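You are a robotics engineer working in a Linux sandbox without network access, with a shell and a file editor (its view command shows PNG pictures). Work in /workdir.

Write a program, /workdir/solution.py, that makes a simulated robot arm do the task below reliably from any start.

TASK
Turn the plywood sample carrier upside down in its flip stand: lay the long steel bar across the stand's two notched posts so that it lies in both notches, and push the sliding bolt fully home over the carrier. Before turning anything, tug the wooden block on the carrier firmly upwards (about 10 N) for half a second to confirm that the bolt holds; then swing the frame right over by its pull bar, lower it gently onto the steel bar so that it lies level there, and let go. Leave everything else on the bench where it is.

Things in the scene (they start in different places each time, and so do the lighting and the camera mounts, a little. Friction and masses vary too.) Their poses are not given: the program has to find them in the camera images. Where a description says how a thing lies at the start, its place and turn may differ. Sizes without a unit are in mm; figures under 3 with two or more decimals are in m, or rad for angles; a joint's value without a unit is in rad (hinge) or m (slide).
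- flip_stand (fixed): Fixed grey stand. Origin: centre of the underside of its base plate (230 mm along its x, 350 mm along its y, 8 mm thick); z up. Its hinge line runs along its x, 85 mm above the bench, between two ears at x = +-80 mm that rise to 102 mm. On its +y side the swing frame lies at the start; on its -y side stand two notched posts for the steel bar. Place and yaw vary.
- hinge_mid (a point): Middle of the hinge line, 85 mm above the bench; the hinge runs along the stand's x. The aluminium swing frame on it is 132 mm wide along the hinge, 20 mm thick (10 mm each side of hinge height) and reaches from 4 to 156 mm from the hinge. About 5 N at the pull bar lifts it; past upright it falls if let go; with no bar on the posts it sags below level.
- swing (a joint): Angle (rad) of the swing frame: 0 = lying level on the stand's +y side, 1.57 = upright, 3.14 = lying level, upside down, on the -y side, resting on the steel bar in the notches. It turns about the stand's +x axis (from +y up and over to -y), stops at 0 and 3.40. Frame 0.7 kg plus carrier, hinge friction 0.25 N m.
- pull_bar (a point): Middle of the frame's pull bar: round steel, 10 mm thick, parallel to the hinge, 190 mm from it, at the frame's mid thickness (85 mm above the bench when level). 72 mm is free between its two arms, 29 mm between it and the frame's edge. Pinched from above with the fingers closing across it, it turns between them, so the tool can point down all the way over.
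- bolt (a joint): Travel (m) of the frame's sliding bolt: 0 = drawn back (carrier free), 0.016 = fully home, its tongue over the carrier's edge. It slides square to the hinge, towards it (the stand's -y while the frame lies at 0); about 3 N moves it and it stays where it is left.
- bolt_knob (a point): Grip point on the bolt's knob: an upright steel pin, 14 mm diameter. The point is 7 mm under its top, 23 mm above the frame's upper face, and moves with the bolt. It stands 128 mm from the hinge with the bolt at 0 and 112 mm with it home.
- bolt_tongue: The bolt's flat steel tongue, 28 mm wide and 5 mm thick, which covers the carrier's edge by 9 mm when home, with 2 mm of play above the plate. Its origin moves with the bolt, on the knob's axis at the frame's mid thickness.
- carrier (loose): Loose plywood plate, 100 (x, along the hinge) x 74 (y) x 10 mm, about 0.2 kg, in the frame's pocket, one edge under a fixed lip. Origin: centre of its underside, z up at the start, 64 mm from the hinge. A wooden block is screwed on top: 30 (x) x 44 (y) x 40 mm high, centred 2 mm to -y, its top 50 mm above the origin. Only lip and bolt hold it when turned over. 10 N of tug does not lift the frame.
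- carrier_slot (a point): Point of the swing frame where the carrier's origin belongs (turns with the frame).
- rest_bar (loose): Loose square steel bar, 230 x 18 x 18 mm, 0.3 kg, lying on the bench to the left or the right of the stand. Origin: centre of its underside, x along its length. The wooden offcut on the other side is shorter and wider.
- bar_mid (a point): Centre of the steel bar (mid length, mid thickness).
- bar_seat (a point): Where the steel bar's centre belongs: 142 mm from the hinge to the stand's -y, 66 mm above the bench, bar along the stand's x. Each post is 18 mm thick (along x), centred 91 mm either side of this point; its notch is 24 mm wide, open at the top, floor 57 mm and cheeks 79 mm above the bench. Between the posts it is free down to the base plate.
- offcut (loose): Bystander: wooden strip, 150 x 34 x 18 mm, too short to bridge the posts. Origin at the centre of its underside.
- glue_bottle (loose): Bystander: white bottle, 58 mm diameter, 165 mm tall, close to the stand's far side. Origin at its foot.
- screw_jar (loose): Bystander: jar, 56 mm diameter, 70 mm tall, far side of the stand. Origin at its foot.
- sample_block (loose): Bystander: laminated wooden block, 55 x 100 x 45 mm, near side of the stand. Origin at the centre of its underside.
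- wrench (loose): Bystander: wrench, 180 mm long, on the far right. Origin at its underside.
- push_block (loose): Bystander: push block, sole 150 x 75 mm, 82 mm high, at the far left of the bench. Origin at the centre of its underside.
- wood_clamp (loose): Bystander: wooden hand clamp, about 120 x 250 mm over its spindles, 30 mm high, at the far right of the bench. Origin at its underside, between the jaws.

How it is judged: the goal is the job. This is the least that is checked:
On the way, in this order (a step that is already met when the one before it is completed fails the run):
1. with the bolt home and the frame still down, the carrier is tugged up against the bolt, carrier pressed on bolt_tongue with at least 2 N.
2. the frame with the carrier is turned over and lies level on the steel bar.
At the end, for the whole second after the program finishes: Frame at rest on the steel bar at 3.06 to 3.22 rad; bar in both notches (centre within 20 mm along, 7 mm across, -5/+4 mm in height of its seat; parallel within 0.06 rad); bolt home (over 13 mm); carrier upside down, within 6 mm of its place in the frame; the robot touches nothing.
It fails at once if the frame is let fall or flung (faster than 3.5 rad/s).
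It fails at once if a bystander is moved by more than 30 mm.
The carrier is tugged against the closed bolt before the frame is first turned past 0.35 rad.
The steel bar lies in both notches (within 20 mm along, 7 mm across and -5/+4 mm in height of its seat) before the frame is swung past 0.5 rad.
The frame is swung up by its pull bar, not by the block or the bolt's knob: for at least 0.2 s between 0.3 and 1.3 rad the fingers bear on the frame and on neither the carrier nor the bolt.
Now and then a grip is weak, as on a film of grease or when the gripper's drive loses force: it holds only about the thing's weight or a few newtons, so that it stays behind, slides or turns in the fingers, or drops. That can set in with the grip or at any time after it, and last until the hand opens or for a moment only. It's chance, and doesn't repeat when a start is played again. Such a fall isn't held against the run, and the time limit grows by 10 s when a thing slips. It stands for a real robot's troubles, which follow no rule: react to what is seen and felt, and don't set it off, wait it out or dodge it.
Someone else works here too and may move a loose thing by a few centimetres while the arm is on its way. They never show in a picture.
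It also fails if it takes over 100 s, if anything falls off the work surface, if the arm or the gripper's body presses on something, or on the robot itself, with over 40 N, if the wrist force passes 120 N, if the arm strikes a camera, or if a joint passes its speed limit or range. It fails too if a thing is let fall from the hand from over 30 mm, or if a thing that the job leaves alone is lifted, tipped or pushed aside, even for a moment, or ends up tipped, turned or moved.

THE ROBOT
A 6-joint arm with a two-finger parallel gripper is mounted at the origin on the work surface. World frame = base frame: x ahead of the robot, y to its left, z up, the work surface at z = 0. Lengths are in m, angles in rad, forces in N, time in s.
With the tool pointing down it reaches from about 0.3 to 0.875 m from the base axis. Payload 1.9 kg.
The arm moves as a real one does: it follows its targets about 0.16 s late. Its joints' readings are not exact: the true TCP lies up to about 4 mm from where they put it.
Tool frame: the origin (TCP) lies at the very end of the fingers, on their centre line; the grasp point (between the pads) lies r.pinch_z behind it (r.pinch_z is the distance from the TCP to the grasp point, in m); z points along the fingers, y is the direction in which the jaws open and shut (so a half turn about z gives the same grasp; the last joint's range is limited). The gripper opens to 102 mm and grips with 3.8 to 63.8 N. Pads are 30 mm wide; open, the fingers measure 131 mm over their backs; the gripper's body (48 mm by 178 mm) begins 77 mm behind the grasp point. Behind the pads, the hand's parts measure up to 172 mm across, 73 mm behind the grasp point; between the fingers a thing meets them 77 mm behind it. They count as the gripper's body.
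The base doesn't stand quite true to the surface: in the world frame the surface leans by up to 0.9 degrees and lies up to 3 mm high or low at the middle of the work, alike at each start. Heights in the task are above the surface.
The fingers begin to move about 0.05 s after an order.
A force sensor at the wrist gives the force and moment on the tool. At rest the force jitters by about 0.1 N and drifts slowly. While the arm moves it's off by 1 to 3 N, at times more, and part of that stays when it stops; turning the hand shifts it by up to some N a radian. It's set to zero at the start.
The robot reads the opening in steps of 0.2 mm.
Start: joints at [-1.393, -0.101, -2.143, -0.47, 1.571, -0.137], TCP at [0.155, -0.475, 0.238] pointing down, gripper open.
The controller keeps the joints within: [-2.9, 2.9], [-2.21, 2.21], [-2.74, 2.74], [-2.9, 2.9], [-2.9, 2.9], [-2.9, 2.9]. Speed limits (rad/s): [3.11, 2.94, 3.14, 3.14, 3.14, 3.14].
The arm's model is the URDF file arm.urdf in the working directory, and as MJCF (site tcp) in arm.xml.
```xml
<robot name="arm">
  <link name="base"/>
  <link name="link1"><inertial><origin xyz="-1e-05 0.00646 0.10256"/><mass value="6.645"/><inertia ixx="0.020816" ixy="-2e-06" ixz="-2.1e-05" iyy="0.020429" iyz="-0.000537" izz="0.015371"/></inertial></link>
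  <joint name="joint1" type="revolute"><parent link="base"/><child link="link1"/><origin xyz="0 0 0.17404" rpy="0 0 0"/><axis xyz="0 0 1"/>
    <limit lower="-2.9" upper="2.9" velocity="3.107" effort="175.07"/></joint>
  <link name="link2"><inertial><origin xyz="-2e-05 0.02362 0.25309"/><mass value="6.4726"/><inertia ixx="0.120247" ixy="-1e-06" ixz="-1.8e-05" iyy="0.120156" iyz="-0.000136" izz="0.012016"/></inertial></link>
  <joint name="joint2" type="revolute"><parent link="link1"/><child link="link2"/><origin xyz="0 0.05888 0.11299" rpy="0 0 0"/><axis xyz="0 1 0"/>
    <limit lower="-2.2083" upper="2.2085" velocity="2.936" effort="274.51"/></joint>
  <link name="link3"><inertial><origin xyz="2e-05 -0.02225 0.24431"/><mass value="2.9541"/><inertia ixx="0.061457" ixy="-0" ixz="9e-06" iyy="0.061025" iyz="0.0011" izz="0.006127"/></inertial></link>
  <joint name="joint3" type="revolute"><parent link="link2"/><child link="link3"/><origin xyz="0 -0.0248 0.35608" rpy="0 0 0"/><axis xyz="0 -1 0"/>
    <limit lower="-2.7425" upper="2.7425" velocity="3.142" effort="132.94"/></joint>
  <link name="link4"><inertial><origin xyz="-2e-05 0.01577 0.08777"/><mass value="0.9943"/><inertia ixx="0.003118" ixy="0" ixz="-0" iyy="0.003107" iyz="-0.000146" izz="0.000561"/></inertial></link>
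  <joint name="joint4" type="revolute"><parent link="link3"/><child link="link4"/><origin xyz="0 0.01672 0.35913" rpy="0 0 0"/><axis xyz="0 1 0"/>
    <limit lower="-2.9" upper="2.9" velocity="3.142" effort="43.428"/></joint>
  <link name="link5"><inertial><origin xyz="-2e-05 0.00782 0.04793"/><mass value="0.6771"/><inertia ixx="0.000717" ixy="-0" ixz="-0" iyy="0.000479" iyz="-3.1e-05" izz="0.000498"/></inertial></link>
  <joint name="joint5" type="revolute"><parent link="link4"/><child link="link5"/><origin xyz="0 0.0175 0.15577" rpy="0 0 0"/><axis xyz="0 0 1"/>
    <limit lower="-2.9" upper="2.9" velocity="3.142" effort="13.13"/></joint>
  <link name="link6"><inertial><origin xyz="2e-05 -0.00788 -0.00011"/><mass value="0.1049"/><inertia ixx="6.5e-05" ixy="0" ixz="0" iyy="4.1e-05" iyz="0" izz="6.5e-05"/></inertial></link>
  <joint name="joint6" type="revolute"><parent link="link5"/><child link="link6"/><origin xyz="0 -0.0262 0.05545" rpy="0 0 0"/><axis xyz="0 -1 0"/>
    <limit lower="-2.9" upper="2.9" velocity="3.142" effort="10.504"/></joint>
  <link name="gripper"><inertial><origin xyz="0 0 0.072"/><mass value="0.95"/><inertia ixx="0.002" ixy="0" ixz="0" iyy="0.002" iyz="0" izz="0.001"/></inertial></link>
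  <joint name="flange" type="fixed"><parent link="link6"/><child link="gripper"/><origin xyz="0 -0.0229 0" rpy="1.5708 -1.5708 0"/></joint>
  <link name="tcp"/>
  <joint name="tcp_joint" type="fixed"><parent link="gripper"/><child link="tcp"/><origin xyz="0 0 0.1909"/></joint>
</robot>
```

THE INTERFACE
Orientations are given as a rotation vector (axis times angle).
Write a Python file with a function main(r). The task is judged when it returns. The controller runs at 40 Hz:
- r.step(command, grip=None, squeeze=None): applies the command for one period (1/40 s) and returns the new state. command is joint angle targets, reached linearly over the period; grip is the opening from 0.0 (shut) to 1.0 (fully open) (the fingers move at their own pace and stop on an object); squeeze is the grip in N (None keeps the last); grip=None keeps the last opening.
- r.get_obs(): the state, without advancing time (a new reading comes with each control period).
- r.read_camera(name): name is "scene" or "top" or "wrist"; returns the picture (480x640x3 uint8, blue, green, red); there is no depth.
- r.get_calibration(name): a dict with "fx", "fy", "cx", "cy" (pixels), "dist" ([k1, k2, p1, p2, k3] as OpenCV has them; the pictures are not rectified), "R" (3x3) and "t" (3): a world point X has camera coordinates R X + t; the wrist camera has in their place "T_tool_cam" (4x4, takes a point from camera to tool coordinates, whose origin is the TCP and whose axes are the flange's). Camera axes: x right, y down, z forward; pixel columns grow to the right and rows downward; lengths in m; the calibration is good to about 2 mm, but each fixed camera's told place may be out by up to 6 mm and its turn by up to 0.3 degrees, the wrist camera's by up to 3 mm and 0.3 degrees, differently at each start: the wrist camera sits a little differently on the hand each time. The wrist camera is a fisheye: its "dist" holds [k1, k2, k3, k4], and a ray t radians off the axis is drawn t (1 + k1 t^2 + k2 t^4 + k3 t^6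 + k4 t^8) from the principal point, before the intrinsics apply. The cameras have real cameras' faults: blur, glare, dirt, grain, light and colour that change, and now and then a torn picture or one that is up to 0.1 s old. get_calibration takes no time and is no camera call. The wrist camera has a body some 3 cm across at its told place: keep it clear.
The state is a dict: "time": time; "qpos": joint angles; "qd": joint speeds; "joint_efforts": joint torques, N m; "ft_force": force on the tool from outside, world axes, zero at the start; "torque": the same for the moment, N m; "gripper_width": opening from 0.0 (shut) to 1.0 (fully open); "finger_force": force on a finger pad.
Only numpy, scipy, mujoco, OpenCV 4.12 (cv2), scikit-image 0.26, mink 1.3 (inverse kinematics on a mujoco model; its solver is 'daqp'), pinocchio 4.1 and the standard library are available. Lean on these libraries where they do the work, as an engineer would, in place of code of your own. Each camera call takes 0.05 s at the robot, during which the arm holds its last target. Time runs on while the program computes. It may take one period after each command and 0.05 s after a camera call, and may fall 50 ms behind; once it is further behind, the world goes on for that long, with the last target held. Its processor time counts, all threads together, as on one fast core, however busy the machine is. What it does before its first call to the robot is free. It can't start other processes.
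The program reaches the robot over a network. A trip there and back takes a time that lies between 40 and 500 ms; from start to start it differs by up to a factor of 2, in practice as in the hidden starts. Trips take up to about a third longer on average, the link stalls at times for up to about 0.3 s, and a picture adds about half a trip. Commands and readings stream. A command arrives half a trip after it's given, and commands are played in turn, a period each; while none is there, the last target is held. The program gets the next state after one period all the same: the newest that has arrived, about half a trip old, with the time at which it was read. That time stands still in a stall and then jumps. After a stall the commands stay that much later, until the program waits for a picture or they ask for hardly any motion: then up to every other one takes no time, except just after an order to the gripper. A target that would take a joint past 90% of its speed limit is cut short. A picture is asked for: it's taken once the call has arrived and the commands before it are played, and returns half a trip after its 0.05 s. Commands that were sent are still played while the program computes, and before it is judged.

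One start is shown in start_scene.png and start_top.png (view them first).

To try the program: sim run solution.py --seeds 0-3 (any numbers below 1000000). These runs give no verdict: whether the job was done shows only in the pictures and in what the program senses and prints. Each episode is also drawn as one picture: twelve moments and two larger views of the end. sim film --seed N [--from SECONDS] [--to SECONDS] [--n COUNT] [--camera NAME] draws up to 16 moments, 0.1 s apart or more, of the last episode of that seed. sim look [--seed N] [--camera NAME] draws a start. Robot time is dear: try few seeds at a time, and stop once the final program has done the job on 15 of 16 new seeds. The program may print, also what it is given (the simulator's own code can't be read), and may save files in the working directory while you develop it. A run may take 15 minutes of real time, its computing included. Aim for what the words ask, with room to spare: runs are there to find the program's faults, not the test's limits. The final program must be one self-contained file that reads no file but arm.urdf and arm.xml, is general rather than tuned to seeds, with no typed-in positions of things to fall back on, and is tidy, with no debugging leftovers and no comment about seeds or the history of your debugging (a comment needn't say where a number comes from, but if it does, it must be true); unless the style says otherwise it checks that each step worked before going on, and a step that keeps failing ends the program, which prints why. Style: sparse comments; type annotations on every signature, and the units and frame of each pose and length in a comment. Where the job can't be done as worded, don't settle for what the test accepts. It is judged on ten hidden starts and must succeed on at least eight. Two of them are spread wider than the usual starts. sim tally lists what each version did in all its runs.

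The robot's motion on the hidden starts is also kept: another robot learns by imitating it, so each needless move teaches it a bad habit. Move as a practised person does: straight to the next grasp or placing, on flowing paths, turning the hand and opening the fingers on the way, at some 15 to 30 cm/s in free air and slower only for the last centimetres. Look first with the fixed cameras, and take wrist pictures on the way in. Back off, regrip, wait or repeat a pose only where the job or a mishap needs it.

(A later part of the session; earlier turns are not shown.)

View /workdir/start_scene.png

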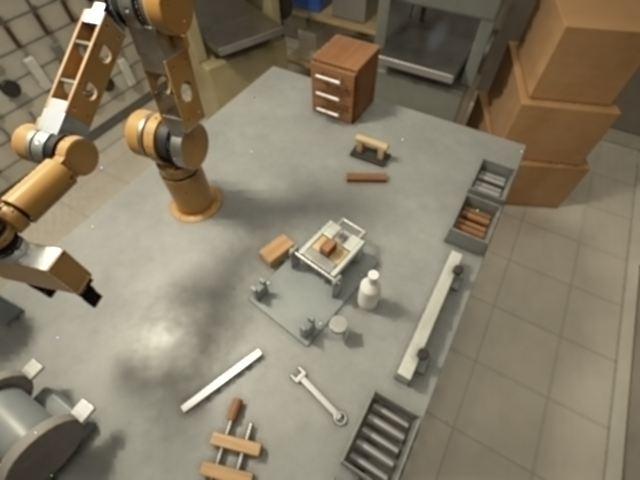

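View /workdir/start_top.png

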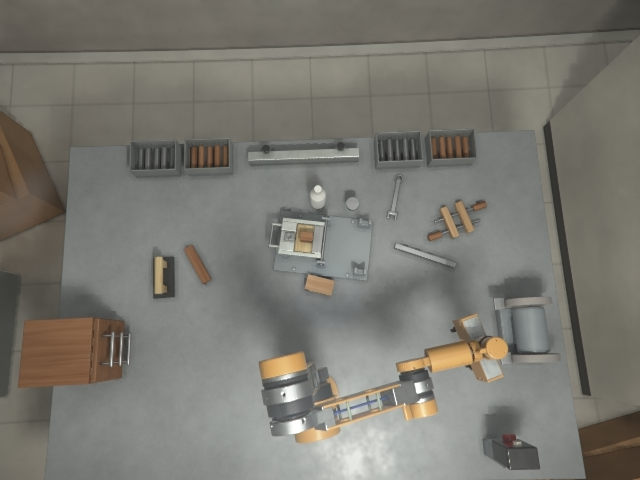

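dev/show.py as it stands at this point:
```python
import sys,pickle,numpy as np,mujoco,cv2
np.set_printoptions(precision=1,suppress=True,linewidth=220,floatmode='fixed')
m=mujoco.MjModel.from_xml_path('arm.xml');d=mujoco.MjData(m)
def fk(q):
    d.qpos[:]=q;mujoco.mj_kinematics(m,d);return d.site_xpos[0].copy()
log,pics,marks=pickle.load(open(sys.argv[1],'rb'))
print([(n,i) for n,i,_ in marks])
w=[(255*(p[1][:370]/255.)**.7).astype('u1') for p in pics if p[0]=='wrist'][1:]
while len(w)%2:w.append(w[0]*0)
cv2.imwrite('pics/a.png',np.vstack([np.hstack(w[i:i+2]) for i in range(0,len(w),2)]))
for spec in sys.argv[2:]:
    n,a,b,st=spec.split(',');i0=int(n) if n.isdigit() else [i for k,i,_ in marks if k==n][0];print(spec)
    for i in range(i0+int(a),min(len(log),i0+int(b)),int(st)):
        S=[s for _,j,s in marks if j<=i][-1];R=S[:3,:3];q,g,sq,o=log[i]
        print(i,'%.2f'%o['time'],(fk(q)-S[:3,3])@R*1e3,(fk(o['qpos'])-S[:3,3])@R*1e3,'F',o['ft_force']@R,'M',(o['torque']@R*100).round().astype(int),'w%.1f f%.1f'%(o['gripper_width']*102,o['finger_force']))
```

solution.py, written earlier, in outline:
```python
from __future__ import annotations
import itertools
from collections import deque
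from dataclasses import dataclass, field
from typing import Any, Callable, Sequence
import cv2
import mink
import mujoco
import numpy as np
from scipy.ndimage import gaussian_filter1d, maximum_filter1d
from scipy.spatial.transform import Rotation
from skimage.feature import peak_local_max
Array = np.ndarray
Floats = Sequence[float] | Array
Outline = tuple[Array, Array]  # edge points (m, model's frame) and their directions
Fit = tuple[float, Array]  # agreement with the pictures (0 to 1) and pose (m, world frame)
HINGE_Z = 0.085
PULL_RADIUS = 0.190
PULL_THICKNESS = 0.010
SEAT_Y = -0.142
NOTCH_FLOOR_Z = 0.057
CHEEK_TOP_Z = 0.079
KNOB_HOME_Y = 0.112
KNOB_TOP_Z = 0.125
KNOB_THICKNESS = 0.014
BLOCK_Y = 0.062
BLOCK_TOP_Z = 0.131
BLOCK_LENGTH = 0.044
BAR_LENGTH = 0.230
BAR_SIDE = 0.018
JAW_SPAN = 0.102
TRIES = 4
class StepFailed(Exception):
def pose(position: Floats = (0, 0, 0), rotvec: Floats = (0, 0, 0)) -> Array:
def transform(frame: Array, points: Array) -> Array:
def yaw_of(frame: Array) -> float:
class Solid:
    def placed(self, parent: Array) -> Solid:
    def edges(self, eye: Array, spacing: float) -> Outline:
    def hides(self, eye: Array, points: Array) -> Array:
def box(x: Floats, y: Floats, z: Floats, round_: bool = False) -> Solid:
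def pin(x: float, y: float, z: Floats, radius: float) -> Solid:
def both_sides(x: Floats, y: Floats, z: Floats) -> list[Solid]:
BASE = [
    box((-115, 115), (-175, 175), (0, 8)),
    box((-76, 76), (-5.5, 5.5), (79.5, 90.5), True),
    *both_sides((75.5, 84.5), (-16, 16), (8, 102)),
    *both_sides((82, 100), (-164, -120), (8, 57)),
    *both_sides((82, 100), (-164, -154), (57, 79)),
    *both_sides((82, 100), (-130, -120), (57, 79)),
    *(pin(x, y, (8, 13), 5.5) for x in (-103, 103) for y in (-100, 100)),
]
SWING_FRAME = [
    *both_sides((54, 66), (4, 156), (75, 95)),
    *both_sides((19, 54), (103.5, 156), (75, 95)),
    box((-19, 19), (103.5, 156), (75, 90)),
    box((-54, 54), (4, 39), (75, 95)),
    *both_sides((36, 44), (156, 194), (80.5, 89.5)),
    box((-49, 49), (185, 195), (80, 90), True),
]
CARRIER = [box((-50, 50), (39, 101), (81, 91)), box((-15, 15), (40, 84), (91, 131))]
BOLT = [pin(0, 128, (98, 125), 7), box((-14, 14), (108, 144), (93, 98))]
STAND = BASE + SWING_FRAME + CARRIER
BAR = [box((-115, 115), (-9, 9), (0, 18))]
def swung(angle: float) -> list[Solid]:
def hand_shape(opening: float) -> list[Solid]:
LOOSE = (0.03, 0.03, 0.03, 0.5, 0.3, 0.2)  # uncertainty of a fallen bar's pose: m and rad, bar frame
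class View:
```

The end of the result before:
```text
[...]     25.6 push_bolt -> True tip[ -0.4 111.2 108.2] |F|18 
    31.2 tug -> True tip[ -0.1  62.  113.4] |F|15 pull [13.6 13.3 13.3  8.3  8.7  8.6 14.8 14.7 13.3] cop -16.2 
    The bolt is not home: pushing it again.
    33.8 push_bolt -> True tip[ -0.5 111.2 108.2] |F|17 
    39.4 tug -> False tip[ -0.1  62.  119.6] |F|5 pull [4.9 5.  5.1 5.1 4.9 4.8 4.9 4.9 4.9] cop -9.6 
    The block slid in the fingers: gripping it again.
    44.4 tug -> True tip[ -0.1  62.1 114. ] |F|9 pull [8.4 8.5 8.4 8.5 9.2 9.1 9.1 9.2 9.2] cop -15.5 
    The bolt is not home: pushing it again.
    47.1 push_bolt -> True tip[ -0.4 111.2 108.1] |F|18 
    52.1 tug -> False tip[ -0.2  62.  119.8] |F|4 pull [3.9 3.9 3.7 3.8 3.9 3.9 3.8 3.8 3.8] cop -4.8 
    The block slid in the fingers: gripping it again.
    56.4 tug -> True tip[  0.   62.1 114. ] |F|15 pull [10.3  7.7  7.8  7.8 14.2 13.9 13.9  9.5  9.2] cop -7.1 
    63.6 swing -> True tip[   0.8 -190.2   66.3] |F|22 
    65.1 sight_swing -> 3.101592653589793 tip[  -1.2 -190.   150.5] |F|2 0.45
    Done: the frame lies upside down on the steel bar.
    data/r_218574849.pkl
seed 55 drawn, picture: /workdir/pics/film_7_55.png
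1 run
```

```bash
cd /workdir; python3 dev/show.py data/r_218500986.pkl tug,0,80,2; python3 dev/show.py data/r_218574849.pkl carry_bar,-25,30,3; cat > dev/tbar.py <<'E'
import sys,pickle,glob,time;sys.path.insert(0,'.')
from solution import *
np.set_printoptions(precision=2,suppress=True,linewidth=200)
m=mujoco.MjModel.from_xml_path('arm.xml');d=mujoco.MjData(m)
def fk(q):
    d.qpos[:]=q;mujoco.mj_kinematics(m,d);T=np.eye(4);T[:3,3]=d.site_xpos[0];T[:3,:3]=d.site_xmat[0].reshape(3,3);return T
def load(f):
    log,pics,marks=pickle.load(open(f,'rb'));W=[p for p in pics if p[0]=='wrist']
    M=fit_camera_mount(W[0][1],W[0][2],.102)[1];V=[]
    for n,im,c,o,i in W[1:]:
        T=fk(o['qpos']);v=View(im,c,T@M,[s.placed(T) for s in hand_shape(o['gripper_width']*.102)]);v.tool=T;v.i=i;V.append(v)
    return V,log,pics,marks
def draw(v,model,T,x0,y0,w,h,f,sp=.004):
    im=v.picture[y0:y0+h,x0:x0+w]/255.;im=(255*(im/im.max())**.6).astype('u1');im=cv2.resize(im,None,fx=f,fy=f,interpolation=cv2.INTER_CUBIC)
    for p in v.project(transform(T,v.outline(model,T,sp)[0])):cv2.circle(im,tuple(int(round(a)) for a in ((p-(x0,y0)+.5)*f-.5)),1,(0,0,255),-1)
    return im
if __name__=='__main__':
    out=[]
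    for f in sorted(glob.glob('data/r_*')):
        V=load(f)[0]
        for v in V[:2]:
            if v.i>V[0].i+12:continue
            g=pose((*transform(v.tool,np.array([.05,0,0]))[:2],0),(0,0,yaw_of(v.tool)))
            found=search([v],BAR,g,(.08,.08),np.linspace(-.54,.54,37),.0025,3)
            s,b=best_fit([v],BAR,[a for _,a in found],(0.01, 0.01, 0.008, 0.02, 0.02, 0.05), 0.003)
            print(f,[round(a,2) for a,_ in found],round(s,2),b[:3,3]*1e3,np.degrees(b[2,:2]))
            out.append(draw(v,BAR,b,265,20,105,350,3))
    cv2.imwrite('pics/a.png',np.hstack(out[-8:]))
E
python3 dev/tbar.py
```

View /workdir/pics/a.png

```text
[('approach_bar', 0), ('survey', 0), ('pick_bar', 192), ('carry_bar', 259), ('sight_stand', 424), ('sight_stand', 589), ('push_bolt', 598), ('tug', 744), ('push_bolt', 853), ('tug', 1029), ('push_bolt', 1145), ('tug', 1317), ('swing', 1523), ('sight_swing', 1750), ('swing', 1810), ('sight_swing', 1868), ('swing', 1929), ('sight_swing', 1987)]
tug,0,80,2
744 20.99 [ -0.0  62.0 112.0] [ -0.5  61.7 111.6] F [-0.2  0.8 -2.3] M [0 0 0] w43.9 f25.0
746 21.04 [ -0.0  62.0 112.1] [ -0.3  61.7 111.8] F [-0.3  1.1 -2.1] M [-1 -1  0] w43.9 f25.0
748 21.10 [ -0.0  62.0 112.5] [ -0.1  61.7 112.0] F [-0.2  1.1 -2.3] M [-1  2 -1] w43.9 f25.0
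750 21.15 [ -0.0  62.0 112.9] [ -0.1  61.7 112.1] F [-0.3  0.8 -2.3] M [ 0  1 -1] w43.9 f25.0
752 21.19 [ -0.0  62.0 113.4] [ -0.0  61.7 112.1] F [-0.3  0.9 -2.3] M [ 0  1 -1] w43.9 f25.0
754 21.24 [ -0.0  62.0 113.9] [  0.0  61.7 112.1] F [-0.3  0.9 -2.3] M [ 0 -1  1] w43.9 f25.0
756 21.29 [ -0.0  62.0 114.3] [  0.0  61.7 112.1] F [-0.3  0.9 -2.4] M [-1  0 -2] w43.9 f25.0
758 21.33 [ -0.0  62.0 114.4] [  0.0  61.7 112.2] F [-0.4  1.0 -2.2] M [-1  2  1] w43.9 f25.0
760 21.38 [ -0.0  62.0 114.4] [  0.2  61.7 112.5] F [-0.3  0.9 -2.6] M [-2  1  1] w43.9 f25.0
762 21.44 [ -0.0  62.0 114.4] [  0.1  61.7 112.9] F [-0.2  0.7 -2.4] M [-3  0 -1] w43.9 f25.0
764 21.49 [ -0.0  62.0 114.4] [ -0.2  61.7 113.1] F [ 0.6  0.6 -4.7] M [ 3 -3  0] w43.9 f25.0
766 21.54 [ -0.0  62.0 114.4] [ -0.6  61.7 113.2] F [ 1.0  0.4 -6.6] M [ 2 -7  2] w43.9 f25.0
768 21.58 [ -0.0  62.0 112.7] [ -0.9  61.7 113.2] F [ 1.2  0.1 -8.1] M [ -1 -10   2] w43.9 f25.0
770 21.64 [ -0.0  62.0 112.8] [ -1.1  61.8 113.3] F [ 1.6 -0.1 -9.2] M [ -9 -14  -2] w43.9 f25.0
772 21.70 [ -0.0  62.0 112.8] [ -1.1  61.8 113.3] F [ 1.3 -0.4 -8.8] M [-18 -10  -2] w43.9 f25.0
774 21.74 [ -0.0  62.0 113.1] [ -1.1  61.8 113.3] F [ 0.5 -0.8 -9.2] M [-27   8  -4] w43.9 f25.0
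776 21.80 [ -0.0  62.0 113.5] [ -1.1  61.9 113.2] F [-1.1  0.5 -5.5] M [-1 33 -2] w43.9 f25.0
778 21.85 [ -0.0  62.0 114.3] [ -0.8  62.0 113.2] F [-0.8  0.4 -5.2] M [ 5 34 -2] w43.9 f25.0
780 21.89 [ -0.0  62.0 114.4] [ -0.5  62.1 113.2] F [-0.5  0.5 -4.4] M [ 6 27 -3] w43.9 f25.0
782 21.95 [ -0.0  62.0 114.4] [ -0.2  62.1 113.1] F [-0.5  0.6 -4.2] M [ 5 21 -3] w43.9 f25.0
784 21.99 [ -0.0  62.0 114.4] [ -0.1  62.1 113.2] F [-0.8  0.5 -5.0] M [ 5 34 -3] w43.9 f25.0
786 22.05 [ -0.0  62.0 114.4] [ -0.1  62.1 113.2] F [ 2.0  0.1 -8.3] M [  6 -12   2] w43.9 f25.0
788 22.09 [ -0.0  62.0 112.7] [ -0.2  62.1 113.2] F [ 2.3  0.0 -9.7] M [  5 -15   5] w43.9 f25.0
790 22.15 [ -0.0  62.0 112.8] [ -0.5  62.1 113.3] F [  2.7   0.2 -12.0] M [  1 -28   0] w43.9 f25.0
792 22.18 [ -0.0  62.0 112.8] [ -0.6  62.1 113.3] F [  3.1   0.3 -13.7] M [ -2 -40  -1] w43.9 f25.0
794 22.25 [ -0.0  62.0 112.8] [ -0.8  62.1 113.3] F [  3.6   0.2 -15.8] M [ -2 -53   0] w43.9 f25.0
796 22.28 [ -0.0  62.0 112.8] [ -0.8  62.1 113.3] F [  1.9   0.3 -13.1] M [ -1 -19  -2] w43.9 f25.0
798 22.35 [ -0.0  62.0 113.2] [ -0.5  62.1 113.3] F [-1.9  1.1 -8.7] M [ 9 65 -1] w43.9 f25.0
800 22.39 [ -0.0  62.0 114.3] [ -0.3  62.1 113.3] F [-1.5  1.0 -7.8] M [18 60 -1] w43.9 f25.0
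802 22.44 [ -0.0  62.0 114.2] [ -0.1  62.1 113.2] F [-1.6  0.8 -7.4] M [20 57 -2] w43.9 f25.0
804 22.50 [ -0.0  62.0 114.2] [  0.1  62.1 113.2] F [-1.5  0.9 -7.1] M [18 54 -3] w43.9 f25.0
806 22.55 [ -0.0  62.0 113.9] [  0.1  62.1 113.2] F [-1.1  0.9 -7.3] M [19 50 -1] w43.9 f25.0
808 22.59 [ -0.0  62.0 113.4] [  0.1  62.1 113.3] F [  3.5   0.3 -13.3] M [ 20 -32   7] w43.9 f25.0
810 22.65 [ -0.0  62.0 112.8] [ -0.2  62.1 113.3] F [  3.1  -0.1 -13.8] M [  1 -28   0] w43.9 f25.0
812 22.69 [ -0.0  62.0 112.8] [ -0.4  62.1 113.3] F [  3.7  -0.1 -15.8] M [ -1 -42   0] w43.9 f25.0
814 22.73 [ -0.0  62.0 112.8] [ -0.4  62.1 113.3] F [  3.8  -0.0 -16.4] M [ -1 -47   0] w43.9 f25.0
816 22.80 [ -0.0  62.0 112.8] [ -0.5  62.1 113.3] F [  3.8  -0.1 -16.4] M [ -2 -45   1] w43.9 f25.0
818 22.85 [ -0.0  62.0 112.8] [ -0.4  62.1 113.3] F [-2.2  0.3 -9.3] M [-2 71 -4] w43.9 f25.0
820 22.90 [ -0.0  62.0 114.3] [ -0.3  62.1 113.3] F [-2.2  0.9 -9.3] M [17 75 -3] w43.9 f25.0
822 22.95 [ -0.0  62.0 114.3] [ -0.1  62.1 113.3] F [-2.0  1.2 -9.0] M [21 72 -1] w43.9 f25.0
[('approach_bar', 0), ('survey', 0), ('pick_bar', 160), ('carry_bar', 229), ('sight_stand', 357), ('sight_stand', 534), ('push_bolt', 543), ('tug', 688), ('push_bolt', 827), ('tug', 997), ('push_bolt', 1155), ('tug', 1320), ('tug', 1524), ('push_bolt', 1685), ('tug', 1853), ('tug', 2030), ('swing', 2256), ('sight_swing', 2487)]
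carry_bar,-25,30,3
204 7.01 [-29.7 294.1  10.6] [-33.2 291.2  42.2] F [-0.6  1.8  0.5] M [ 1 -1 -6] w41.9 f0.0
207 7.08 [-29.6 294.2   4.0] [-31.4 292.5  34.9] F [-0.5  2.2 -0.6] M [ 2 -3 -6] w41.9 f0.0
210 7.16 [-29.5 294.2   1.0] [-30.5 293.2  25.0] F [-1.4  1.7 -0.4] M [ 1  0 -5] w41.9 f0.0
213 7.22 [-29.5 294.2   0.5] [-30.2 293.3  17.1] F [-0.9  1.9 -0.5] M [-1 -1 -6] w41.9 f0.0
216 7.31 [-29.5 294.2   0.5] [-30.3 293.2   7.9] F [-0.5  1.2 -0.6] M [-1 -2 -6] w41.9 f0.0
219 7.38 [-29.5 294.2   0.5] [-30.6 293.2   2.6] F [-0.8  2.0 -1.3] M [ 0 -2 -5] w41.9 f0.0
222 7.44 [-29.5 294.2   0.5] [-30.4 294.2   2.1] F [-54.5 -16.7  66.3] M [-293 1166  124] w39.9 f32.9
225 7.53 [-29.5 294.2   0.5] [-29.2 295.4   2.3] F [-4.0  6.4  6.3] M [103  72  -7] w21.3 f3.0
228 7.61 [-29.5 294.2   0.5] [-28.7 295.6   2.3] F [-15.5  -2.4  22.5] M [-70 332   7] w17.9 f39.5
231 7.67 [-29.5 294.2   0.9] [-28.7 295.6   2.3] F [-15.5  -2.3  21.9] M [-70 328   8] w17.9 f39.5
234 7.76 [-29.5 294.2   3.2] [-28.7 295.6   2.3] F [-15.5  -2.3  21.8] M [-71 329   5] w17.9 f39.5
237 7.82 [-29.7 294.1   8.9] [-28.7 295.6   2.3] F [-15.5  -2.3  21.9] M [-70 327   6] w17.9 f39.5
240 7.89 [-29.9 294.1  18.7] [-28.7 295.6   2.3] F [-15.3  -2.2  21.6] M [-69 329   8] w17.9 f39.5
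243 7.97 [-30.2 294.1  32.5] [-28.8 295.5   2.4] F [-1.1  4.5  0.2] M [59  7 -9] w17.9 f34.2
246 8.06 [-30.5 294.0  50.1] [-30.1 294.3   3.7] F [-1.6  1.8 -3.6] M [ 2 -4 -7] w17.9 f34.0
249 8.13 [-30.9 293.9  70.5] [-31.1 293.9   9.5] F [-1.0  1.5 -4.2] M [ 3 -3 -8] w17.9 f34.0
252 8.20 [-31.4 293.8  91.5] [-31.1 293.9  19.2] F [-0.3  1.2 -4.0] M [ 2 -2 -5] w17.9 f34.0
255 8.27 [-31.8 293.8 112.5] [-31.0 294.1  32.0] F [-0.2  1.3 -3.5] M [ 0 -4 -5] w17.9 f34.0
258 8.35 [-32.2 293.3 133.4] [-31.0 294.2  51.7] F [-1.1  0.5 -2.7] M [ 4 -7 -7] w17.9 f34.0
data/r_217471526.pkl [0.86, 0.77, 0.56] 0.95 [ 501.39 -278.37   -4.89] [-0.83 -0.44]
data/r_217474430.pkl [0.91] 0.94 [449.25 253.74  -2.69] [-0.7  -1.22]
data/r_218456042.pkl [0.65, 0.43, 0.42] 0.68 [580.66 503.11 -19.89] [0.43 2.78]
data/r_218456042.pkl [0.62, 0.45, 0.42] 0.93 [514.63 511.97 -24.48] [-0.48  2.97]
data/r_218500986.pkl [0.73, 0.4] 0.89 [480.46 447.79  -3.15] [-0.61  0.06]
data/r_218574849.pkl [0.63, 0.41, 0.41] 0.88 [515.04 297.95  -6.37] [-0.22  1.61]
```

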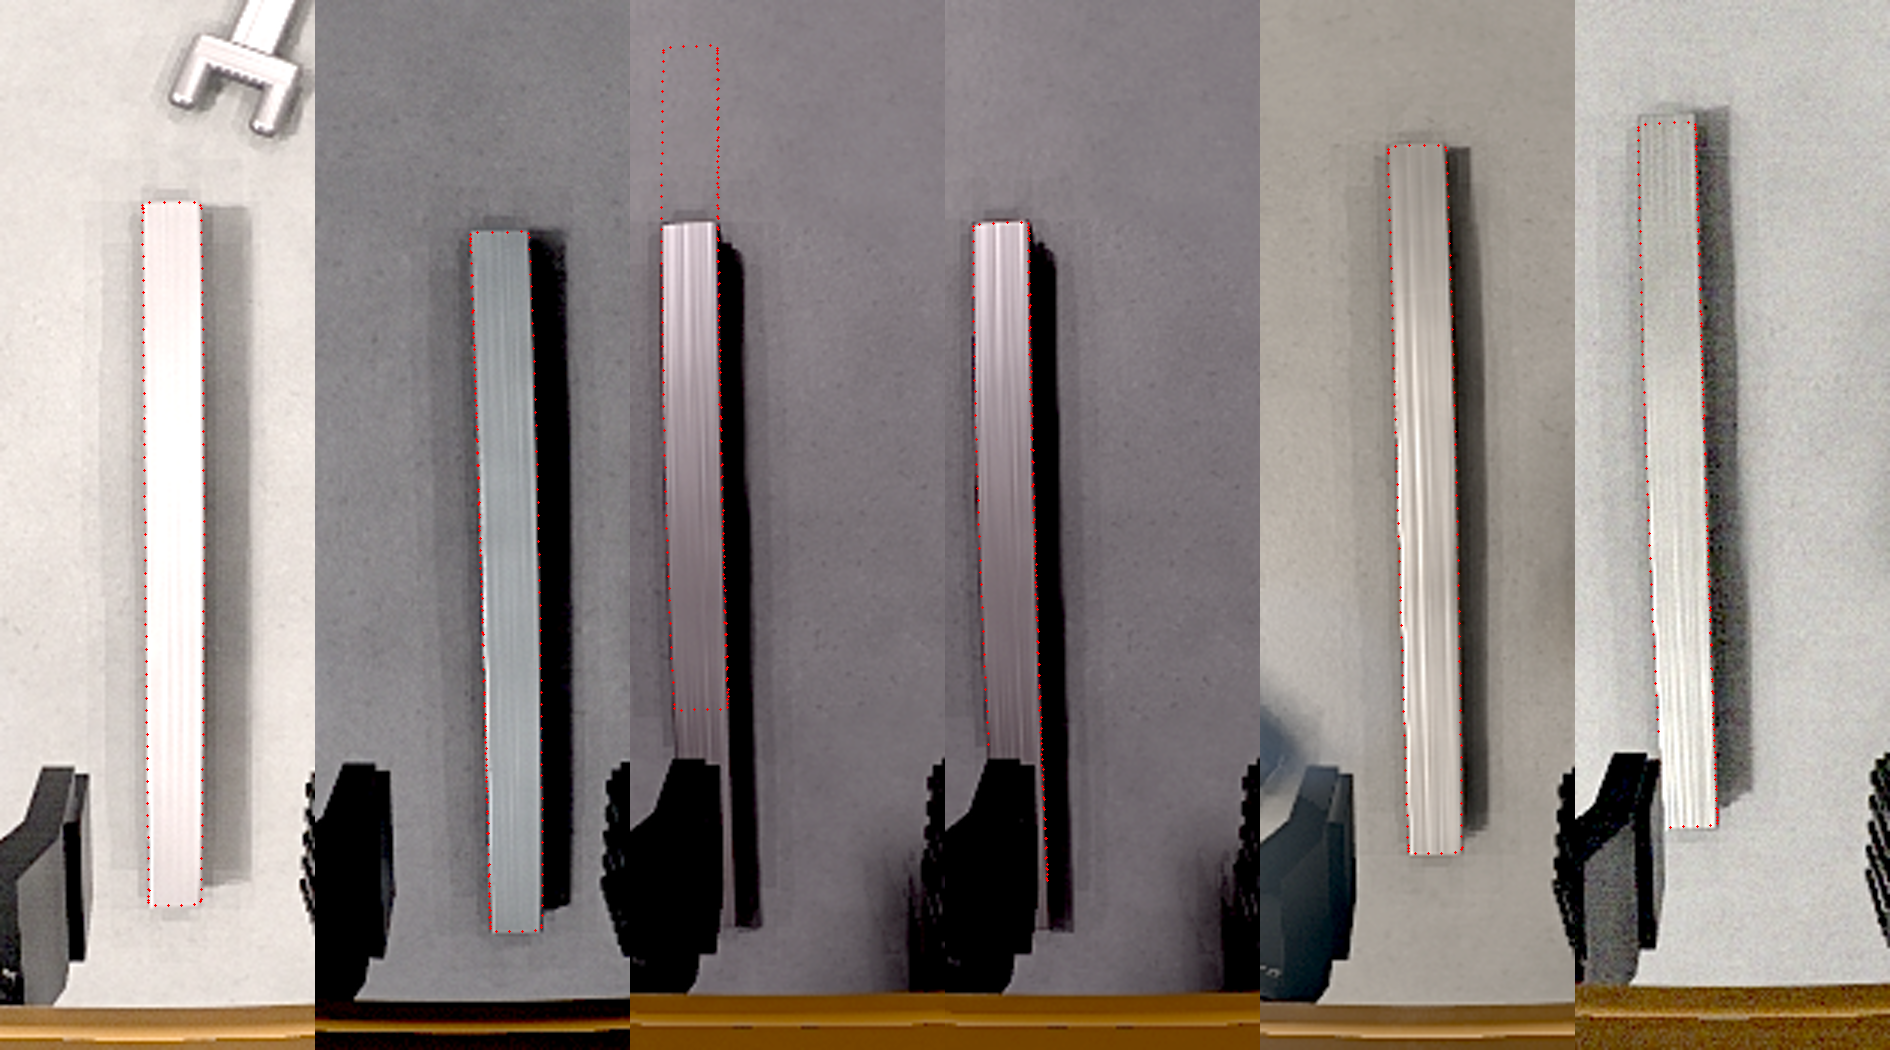

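```bash
cd /workdir; python3 dev/show.py data/r_218574849.pkl 1320,-26,110,4 ; python3 dev/show.py data/r_218500986.pkl swing,0,240,8; cat > dev/tend.py <<'E'
import sys;sys.path.insert(0,'dev')
from tbar import *
out=[]
for f in sorted(glob.glob('data/r_*')):
    V,log,pics,marks=load(f)
    if len(V)<4:continue
    v=V[-1];S=marks[-1][2];A=np.pi+np.linspace(-.12,.24,10)
    print(np.degrees(Rotation.from_matrix(levelled(S)[:3,:3].T@S[:3,:3]).as_rotvec()),np.array([agreement([v],swung(a),S,.008,1.5) for a in A]))
    sc,T=best_fit([v],swung(np.pi),[S],[.005]*3+[.02]*3,.005);D=np.linalg.inv(S)@T;print(sc,D[:3,3]*1e3,Rotation.from_matrix(D[:3,:3]).as_rotvec())
    out.append(draw(v,swung(np.pi),T,60,110,300,230,3))
cv2.imwrite('pics/a.png',np.vstack([np.hstack(out[:2]),np.hstack(out[2:4])]))
E
python3 dev/tend.py
cat > dev/simtug.py <<'E'
import numpy as np
np.set_printoptions(precision=1,suppress=True,linewidth=220)
for g in(.07,.09):
  for D,ki,play in((10,12,2),(13,17,2),(13,17,1.2),(22,25,2),(22,25,1.2)):
    c=[0]*D+list(np.linspace(0,1.8,10));I=0;P=[]
    for k in range(130):
        z=min(c[k],play);e=c[k]-z;I+=ki*e/40;F=2.2+4.5*e+I if c[k]>play or I<=0 else 2.2+I+4.5*(c[k]-play)
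        if c[k]<play and I>0:I+=ki*(c[k]-play)/40;z=play
        P.append(F)
        if k>=10:c.append(c[-1]+.4*(max(z+g*(10.5-F),1.8 if F<5 else -9)-c[-1]))
    print(g,D,ki,np.array(P[::6]))
E
python3 dev/simtug.py
```

View /workdir/pics/a.png

```text
[('approach_bar', 0), ('survey', 0), ('pick_bar', 160), ('carry_bar', 229), ('sight_stand', 357), ('sight_stand', 534), ('push_bolt', 543), ('tug', 688), ('push_bolt', 827), ('tug', 997), ('push_bolt', 1155), ('tug', 1320), ('tug', 1524), ('push_bolt', 1685), ('tug', 1853), ('tug', 2030), ('swing', 2256), ('sight_swing', 2487)]
1320,-26,110,4
1294 34.78 [ -0.0  62.0 130.3] [  0.3  79.6 149.5] F [-1.2  0.3  0.5] M [-3  0 -4] w56.0 f0.0
1298 34.88 [ -0.0  62.0 119.1] [  0.1  69.0 147.2] F [-0.9  0.9  0.5] M [-6  1 -4] w56.0 f0.0
1302 34.98 [ -0.0  62.0 113.0] [  0.8  63.1 140.8] F [-0.9  0.7  1.0] M [-5 -1 -5] w56.0 f0.0
1306 35.09 [  0.0  62.0 112.0] [  0.1  62.0 128.2] F [-0.1  1.4  0.6] M [-2 -1 -5] w56.0 f0.0
1310 35.18 [ -0.0  62.0 112.0] [ -0.9  62.0 117.8] F [-0.6  1.7 -0.1] M [-1  2 -5] w56.0 f0.0
1314 35.27 [ -0.0  62.0 112.0] [ -1.2  62.0 112.1] F [ 0.0  1.4 -0.7] M [-1  0 -3] w56.0 f0.0
1318 35.38 [ -0.0  62.0 112.0] [ -0.5  62.1 111.5] F [-0.4  0.9 -1.7] M [-4  1 -5] w43.9 f25.0
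1322 35.48 [ -0.0  62.0 112.1] [ -0.2  62.1 111.8] F [-0.6  1.1 -1.8] M [-1  0 -4] w43.9 f25.0
1326 35.58 [ -0.0  62.0 112.9] [ -0.1  62.1 111.9] F [-0.7  1.2 -1.7] M [ 0  1 -5] w43.9 f25.0
1330 35.67 [ -0.0  62.0 113.9] [ -0.1  62.1 112.0] F [-0.7  1.2 -1.7] M [ 1  2 -4] w43.9 f25.0
1334 35.78 [ -0.0  62.0 114.4] [  0.0  62.1 112.4] F [-0.3  1.3 -1.8] M [ 1  2 -3] w43.9 f25.0
1338 35.88 [ -0.0  62.0 114.4] [  0.1  62.1 113.1] F [-0.1  1.2 -2.0] M [-1 -4 -4] w43.9 f25.0
1342 35.98 [ -0.0  62.0 114.4] [ -0.5  62.1 113.5] F [ 0.3  1.3 -5.1] M [  4 -20  -4] w43.9 f25.0
1346 36.09 [ -0.0  62.0 114.4] [ -0.7  62.1 113.7] F [ 0.2  1.2 -5.2] M [  6 -18  -5] w43.9 f25.0
1350 36.17 [ -0.0  62.0 114.4] [ -0.7  62.1 113.7] F [-0.3  1.2 -5.2] M [ 3 -8 -4] w43.9 f25.0
1354 36.28 [ -0.0  62.0 114.4] [ -0.7  62.1 113.7] F [-1.5  1.2 -5.0] M [ 2 16 -4] w43.9 f25.0
1358 36.38 [ -0.0  62.0 114.4] [ -0.7  62.1 113.7] F [-1.7  1.3 -5.4] M [ 3 21 -6] w43.9 f25.0
1362 36.48 [ -0.0  62.0 114.4] [ -0.5  62.1 113.9] F [-1.6  1.1 -5.5] M [ 2 18 -6] w43.9 f25.0
1366 36.59 [ -0.1  62.0 114.6] [ -0.4  62.1 114.1] F [-1.6  1.1 -5.5] M [ 3 21 -4] w43.9 f25.0
1370 36.67 [ -0.1  62.0 114.8] [ -0.3  62.1 114.2] F [-1.5  1.1 -5.4] M [ 3 20 -6] w43.9 f25.0
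1374 36.79 [ -0.1  62.0 114.9] [ -0.2  62.1 114.3] F [-1.4  1.1 -5.5] M [ 3 21 -6] w43.9 f25.0
1378 36.89 [ -0.1  62.0 115.0] [ -0.1  62.1 114.6] F [-1.0  1.2 -5.7] M [ 0 15 -6] w43.9 f25.0
1382 36.98 [ -0.1  62.0 115.4] [ -0.1  62.1 114.8] F [-0.9  1.8 -5.5] M [14 13 -4] w43.9 f25.0
1386 37.08 [ -0.1  62.0 115.5] [ -0.0  62.1 115.0] F [-0.6  1.7 -5.8] M [16  8 -4] w43.9 f25.0
1390 37.19 [ -0.1  62.0 115.7] [ -0.0  62.1 115.2] F [-0.4  1.9 -5.7] M [15  6 -3] w43.9 f25.0
1394 37.29 [ -0.1  62.0 116.0] [  0.0  62.1 115.5] F [-0.4  1.6 -5.6] M [16  1 -3] w43.9 f25.0
1398 37.38 [ -0.1  62.0 116.2] [  0.0  62.1 115.6] F [-0.3  1.9 -5.6] M [14 -2 -4] w43.9 f25.0
1402 37.49 [ -0.1  62.0 116.3] [ -0.0  62.1 115.9] F [-0.0  1.7 -5.6] M [15 -4 -2] w43.9 f25.0
1406 37.59 [ -0.1  62.0 116.7] [ -0.0  62.1 116.1] F [-0.1  1.7 -5.5] M [17 -4 -2] w43.9 f25.0
1410 37.68 [ -0.1  62.0 116.9] [ -0.0  62.1 116.3] F [-0.1  1.8 -5.4] M [13 -3 -4] w43.9 f25.0
1414 37.77 [ -0.1  62.0 117.0] [ -0.1  62.1 116.4] F [-0.1  1.9 -5.6] M [14 -4 -2] w43.9 f25.0
1418 37.89 [ -0.1  62.0 117.2] [ -0.1  62.1 116.7] F [-0.1  1.8 -5.6] M [14 -4 -3] w43.9 f25.0
1422 37.98 [ -0.1  62.0 117.5] [ -0.1  62.1 116.9] F [-0.2  1.7 -5.6] M [15 -3 -4] w43.9 f25.0
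1426 38.08 [ -0.1  62.0 117.6] [ -0.1  62.1 117.0] F [-0.3  1.7 -5.7] M [13 -2 -4] w43.9 f25.0
[('approach_bar', 0), ('survey', 0), ('pick_bar', 192), ('carry_bar', 259), ('sight_stand', 424), ('sight_stand', 589), ('push_bolt', 598), ('tug', 744), ('push_bolt', 853), ('tug', 1029), ('push_bolt', 1145), ('tug', 1317), ('swing', 1523), ('sight_swing', 1750), ('swing', 1810), ('sight_swing', 1868), ('swing', 1929), ('sight_swing', 1987)]
swing,0,240,8
1523 40.48 [ -0.0 190.0  70.0] [ -0.1 189.9  70.2] F [ 2.1  1.6 -5.5] M [ 15 -40   0] w9.6 f15.0
1531 40.67 [  0.0 189.8  78.4] [ -0.1 189.9  70.2] F [ 1.3  1.4 -5.5] M [  8 -22  -1] w9.6 f15.0
1539 40.88 [  0.0 185.5 111.1] [ -0.1 189.9  71.6] F [ 8.2  3.1 -6.5] M [  47 -156   -3] w9.6 f15.0
1547 41.08 [  0.0 173.3 149.1] [ -0.3 188.8  90.8] F [ 9.2  1.4 -7.6] M [  22 -179   -7] w9.6 f15.0
1555 41.27 [  0.0 153.7 183.8] [ -0.4 181.3 127.8] F [ 3.7  0.1 -6.0] M [  9 -71  -9] w9.6 f15.0
1563 41.48 [ -0.0 127.3 213.8] [ -0.6 166.1 164.3] F [ 1.4  2.9 -6.8] M [ 38 -26  -6] w9.6 f15.0
1571 41.67 [  0.0  95.4 237.6] [ -0.9 145.2 195.6] F [-2.4  4.4 -3.8] M [86 44 -4] w9.6 f15.0
1579 41.87 [  0.0  59.1 254.2] [ -1.1 117.7 223.2] F [-11.1   8.2   1.0] M [165 201   1] w9.6 f15.0
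1587 42.05 [ -0.0  20.1 262.8] [ -1.0  87.8 243.2] F [-17.3   9.9   7.8] M [190 333  -1] w9.6 f15.0
1595 42.27 [  0.0 -19.8 262.8] [ -0.4  46.5 258.6] F [-15.3   6.0   9.7] M [124 330  -6] w9.6 f15.0
1603 42.48 [ -0.0 -58.8 254.3] [ -0.1   4.1 263.8] F [-13.8   2.6   4.8] M [ 62 255  -6] w9.6 f15.0
1611 42.67 [ -0.0 -95.1 237.8] [ -0.1 -35.9 260.6] F [-7.9  0.5  1.1] M [ 37 158  -3] w9.6 f15.0
1619 42.87 [  -0.0 -127.1  214.0] [  0.0 -72.8 249.2] F [-6.8  0.8  1.3] M [ 16 148  -5] w9.6 f15.0
1627 43.08 [   0.0 -153.5  184.1] [   0.1 -109.1  228.7] F [-6.7  0.1  0.2] M [  2 127  -3] w9.6 f15.0
1635 43.27 [   0.0 -173.2  149.4] [   0.2 -138.9  202.1] F [-5.5 -0.3  0.1] M [ -7 110  -2] w9.6 f15.0
1643 43.48 [   0.0 -184.7  115.3] [   0.3 -162.6  170.0] F [-4.1 -0.4 -0.7] M [-20  98  -4] w9.6 f15.0
1651 43.65 [  -0.0 -188.7   92.2] [   0.3 -177.5  138.8] F [-3.1 -1.9 -0.9] M [-42  58  -3] w9.6 f15.0
1659 43.80 [   0.0 -189.8   77.8] [   0.4 -184.9  114.7] F [ 0.1 -1.5 -1.7] M [-51   2  -1] w9.6 f15.0
1667 44.06 [  -0.0 -190.0   72.8] [   0.4 -189.3   88.9] F [ 3.3 -4.2 -2.2] M [-83 -74  -2] w9.6 f15.0
1675 44.27 [  -0.0 -190.0   70.8] [   0.5 -189.8   82.6] F [-1.5 -2.2 -1.8] M [-58  21  -2] w9.9 f7.0
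1683 44.47 [  -0.0 -190.0   68.8] [   0.5 -190.2   74.0] F [ 3.0 -3.8 -2.7] M [-86 -63  -1] w9.9 f7.0
1691 44.67 [  -0.0 -190.0   66.8] [   0.5 -190.3   71.9] F [ 2.0 -3.6 -2.7] M [-83 -44  -1] w9.9 f7.0
1699 44.88 [  -0.0 -189.9   64.8] [   0.5 -190.3   69.9] F [ 1.8 -3.6 -2.4] M [-86 -45  -3] w9.9 f7.0
1707 45.08 [   0.0 -189.9   62.8] [   0.6 -190.3   67.9] F [ 2.0 -3.8 -2.6] M [-86 -45  -1] w9.9 f7.0
1715 45.27 [   0.6 -190.3   67.0] [   0.9 -190.4   66.6] F [-7.8  2.4 12.6] M [ 35 135   1] w9.9 f7.0
1723 45.47 [   0.5 -190.4   73.0] [   1.6 -190.4   65.3] F [-5.5  3.4 13.4] M [52 90  1] w9.9 f7.0
1731 45.67 [  -0.1 -190.5  104.3] [  -0.2 -189.3   63.6] F [-0.4  0.7 -0.4] M [ 1  1 -1] w26.7 f0.0
1739 45.87 [  -0.8 -190.6  140.6] [  -0.1 -189.6   69.3] F [-0.2  0.7 -0.4] M [-3 -1  0] w28.0 f0.0
1747 46.08 [  -1.0 -190.7  150.9] [  -0.9 -189.6   93.3] F [-0.8  1.3 -0.6] M [ 1 -2  0] w28.0 f0.0
1755 46.27 [  -1.0 -190.7  151.0] [   0.5 -190.9  133.9] F [-0.6  0.6  0.3] M [0 1 0] w28.0 f0.0
[ 0.26  1.11 -0.  ] [0.31 0.37 0.43 0.36 0.28 0.25 0.23 0.22 0.21 0.22]
0.5457063245182331 [-3.7  -1.13 -2.17] [-0.02  0.    0.01]
[-0.19  1.15  0.  ] [0.49 0.5  0.59 0.55 0.5  0.46 0.42 0.41 0.4  0.41]
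0.6827376238404201 [-4.03 -0.88 -2.61] [-0.01  0.01  0.  ]
[-0.21  1.11  0.  ] [0.49 0.59 0.59 0.58 0.5  0.46 0.46 0.42 0.42 0.42]
0.6938482359481952 [-4.97  1.61 -2.21] [0.01 0.03 0.  ]
[-0.06  1.14  0.  ] [0.38 0.4  0.46 0.44 0.38 0.33 0.31 0.28 0.27 0.29]
0.6303360243320287 [-3.72 -1.15 -3.94] [-0.02  0.    0.  ]
0.07 10 12 [2.2 2.2 2.2 2.2 2.2 3.4 4.6 5.9 6.3 6.6 7.  7.4 7.8 8.  8.3 8.5 8.7 8.9 9.1 9.2 9.4 9.5]
0.07 13 17 [ 2.2  2.2  2.2  2.2  2.2  2.2  3.5  4.9  6.6  7.4  8.   8.2  8.5  8.9  9.2  9.4  9.6  9.7  9.9 10.  10.1 10.1]
0.07 13 17 [ 2.2  2.2  2.2  2.2  5.9  7.5  8.1  8.2  8.2  8.7  9.1  9.3  9.5  9.7  9.8  9.9 10.  10.1 10.2 10.2 10.3 10.3]
0.07 22 25 [ 2.2  2.2  2.2  2.2  2.2  2.2  2.2  2.2  2.2  3.5  5.4  6.9  8.3 10.4 11.4 12.  12.2 11.8 11.4 10.9 10.4 10.1]
0.07 22 25 [ 2.2  2.2  2.2  2.2  2.2  4.4  7.5  9.8 12.  13.3 13.3 13.  12.2 11.2 10.5  9.9  9.6  9.6  9.7 10.  10.3 10.6]
0.09 10 12 [2.2 2.2 2.2 2.2 2.2 4.2 5.9 6.9 7.  7.3 7.9 8.3 8.5 8.7 9.  9.2 9.3 9.5 9.6 9.7 9.8 9.9]
0.09 13 17 [ 2.2  2.2  2.2  2.2  2.2  2.2  4.3  6.3  8.2  8.7  8.8  8.9  9.2  9.6  9.8 10.  10.1 10.1 10.2 10.3 10.3 10.4]
0.09 13 17 [ 2.2  2.2  2.2  2.2  5.9  7.5  8.6  8.8  8.8  9.1  9.5  9.8  9.9 10.  10.1 10.2 10.2 10.3 10.3 10.4 10.4 10.4]
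0.09 22 25 [ 2.2  2.2  2.2  2.2  2.2  2.2  2.2  2.2  2.2  4.5  7.1  9.1 11.3 13.3 13.7 13.6 12.6 11.3 10.1  9.1  8.6  8.7]
0.09 22 25 [ 2.2  2.2  2.2  2.2  2.2  4.4  7.5  9.8 12.  13.8 14.  13.6 12.5 11.   9.8  8.8  8.5  8.6  9.2 10.  10.8 11.4]
```

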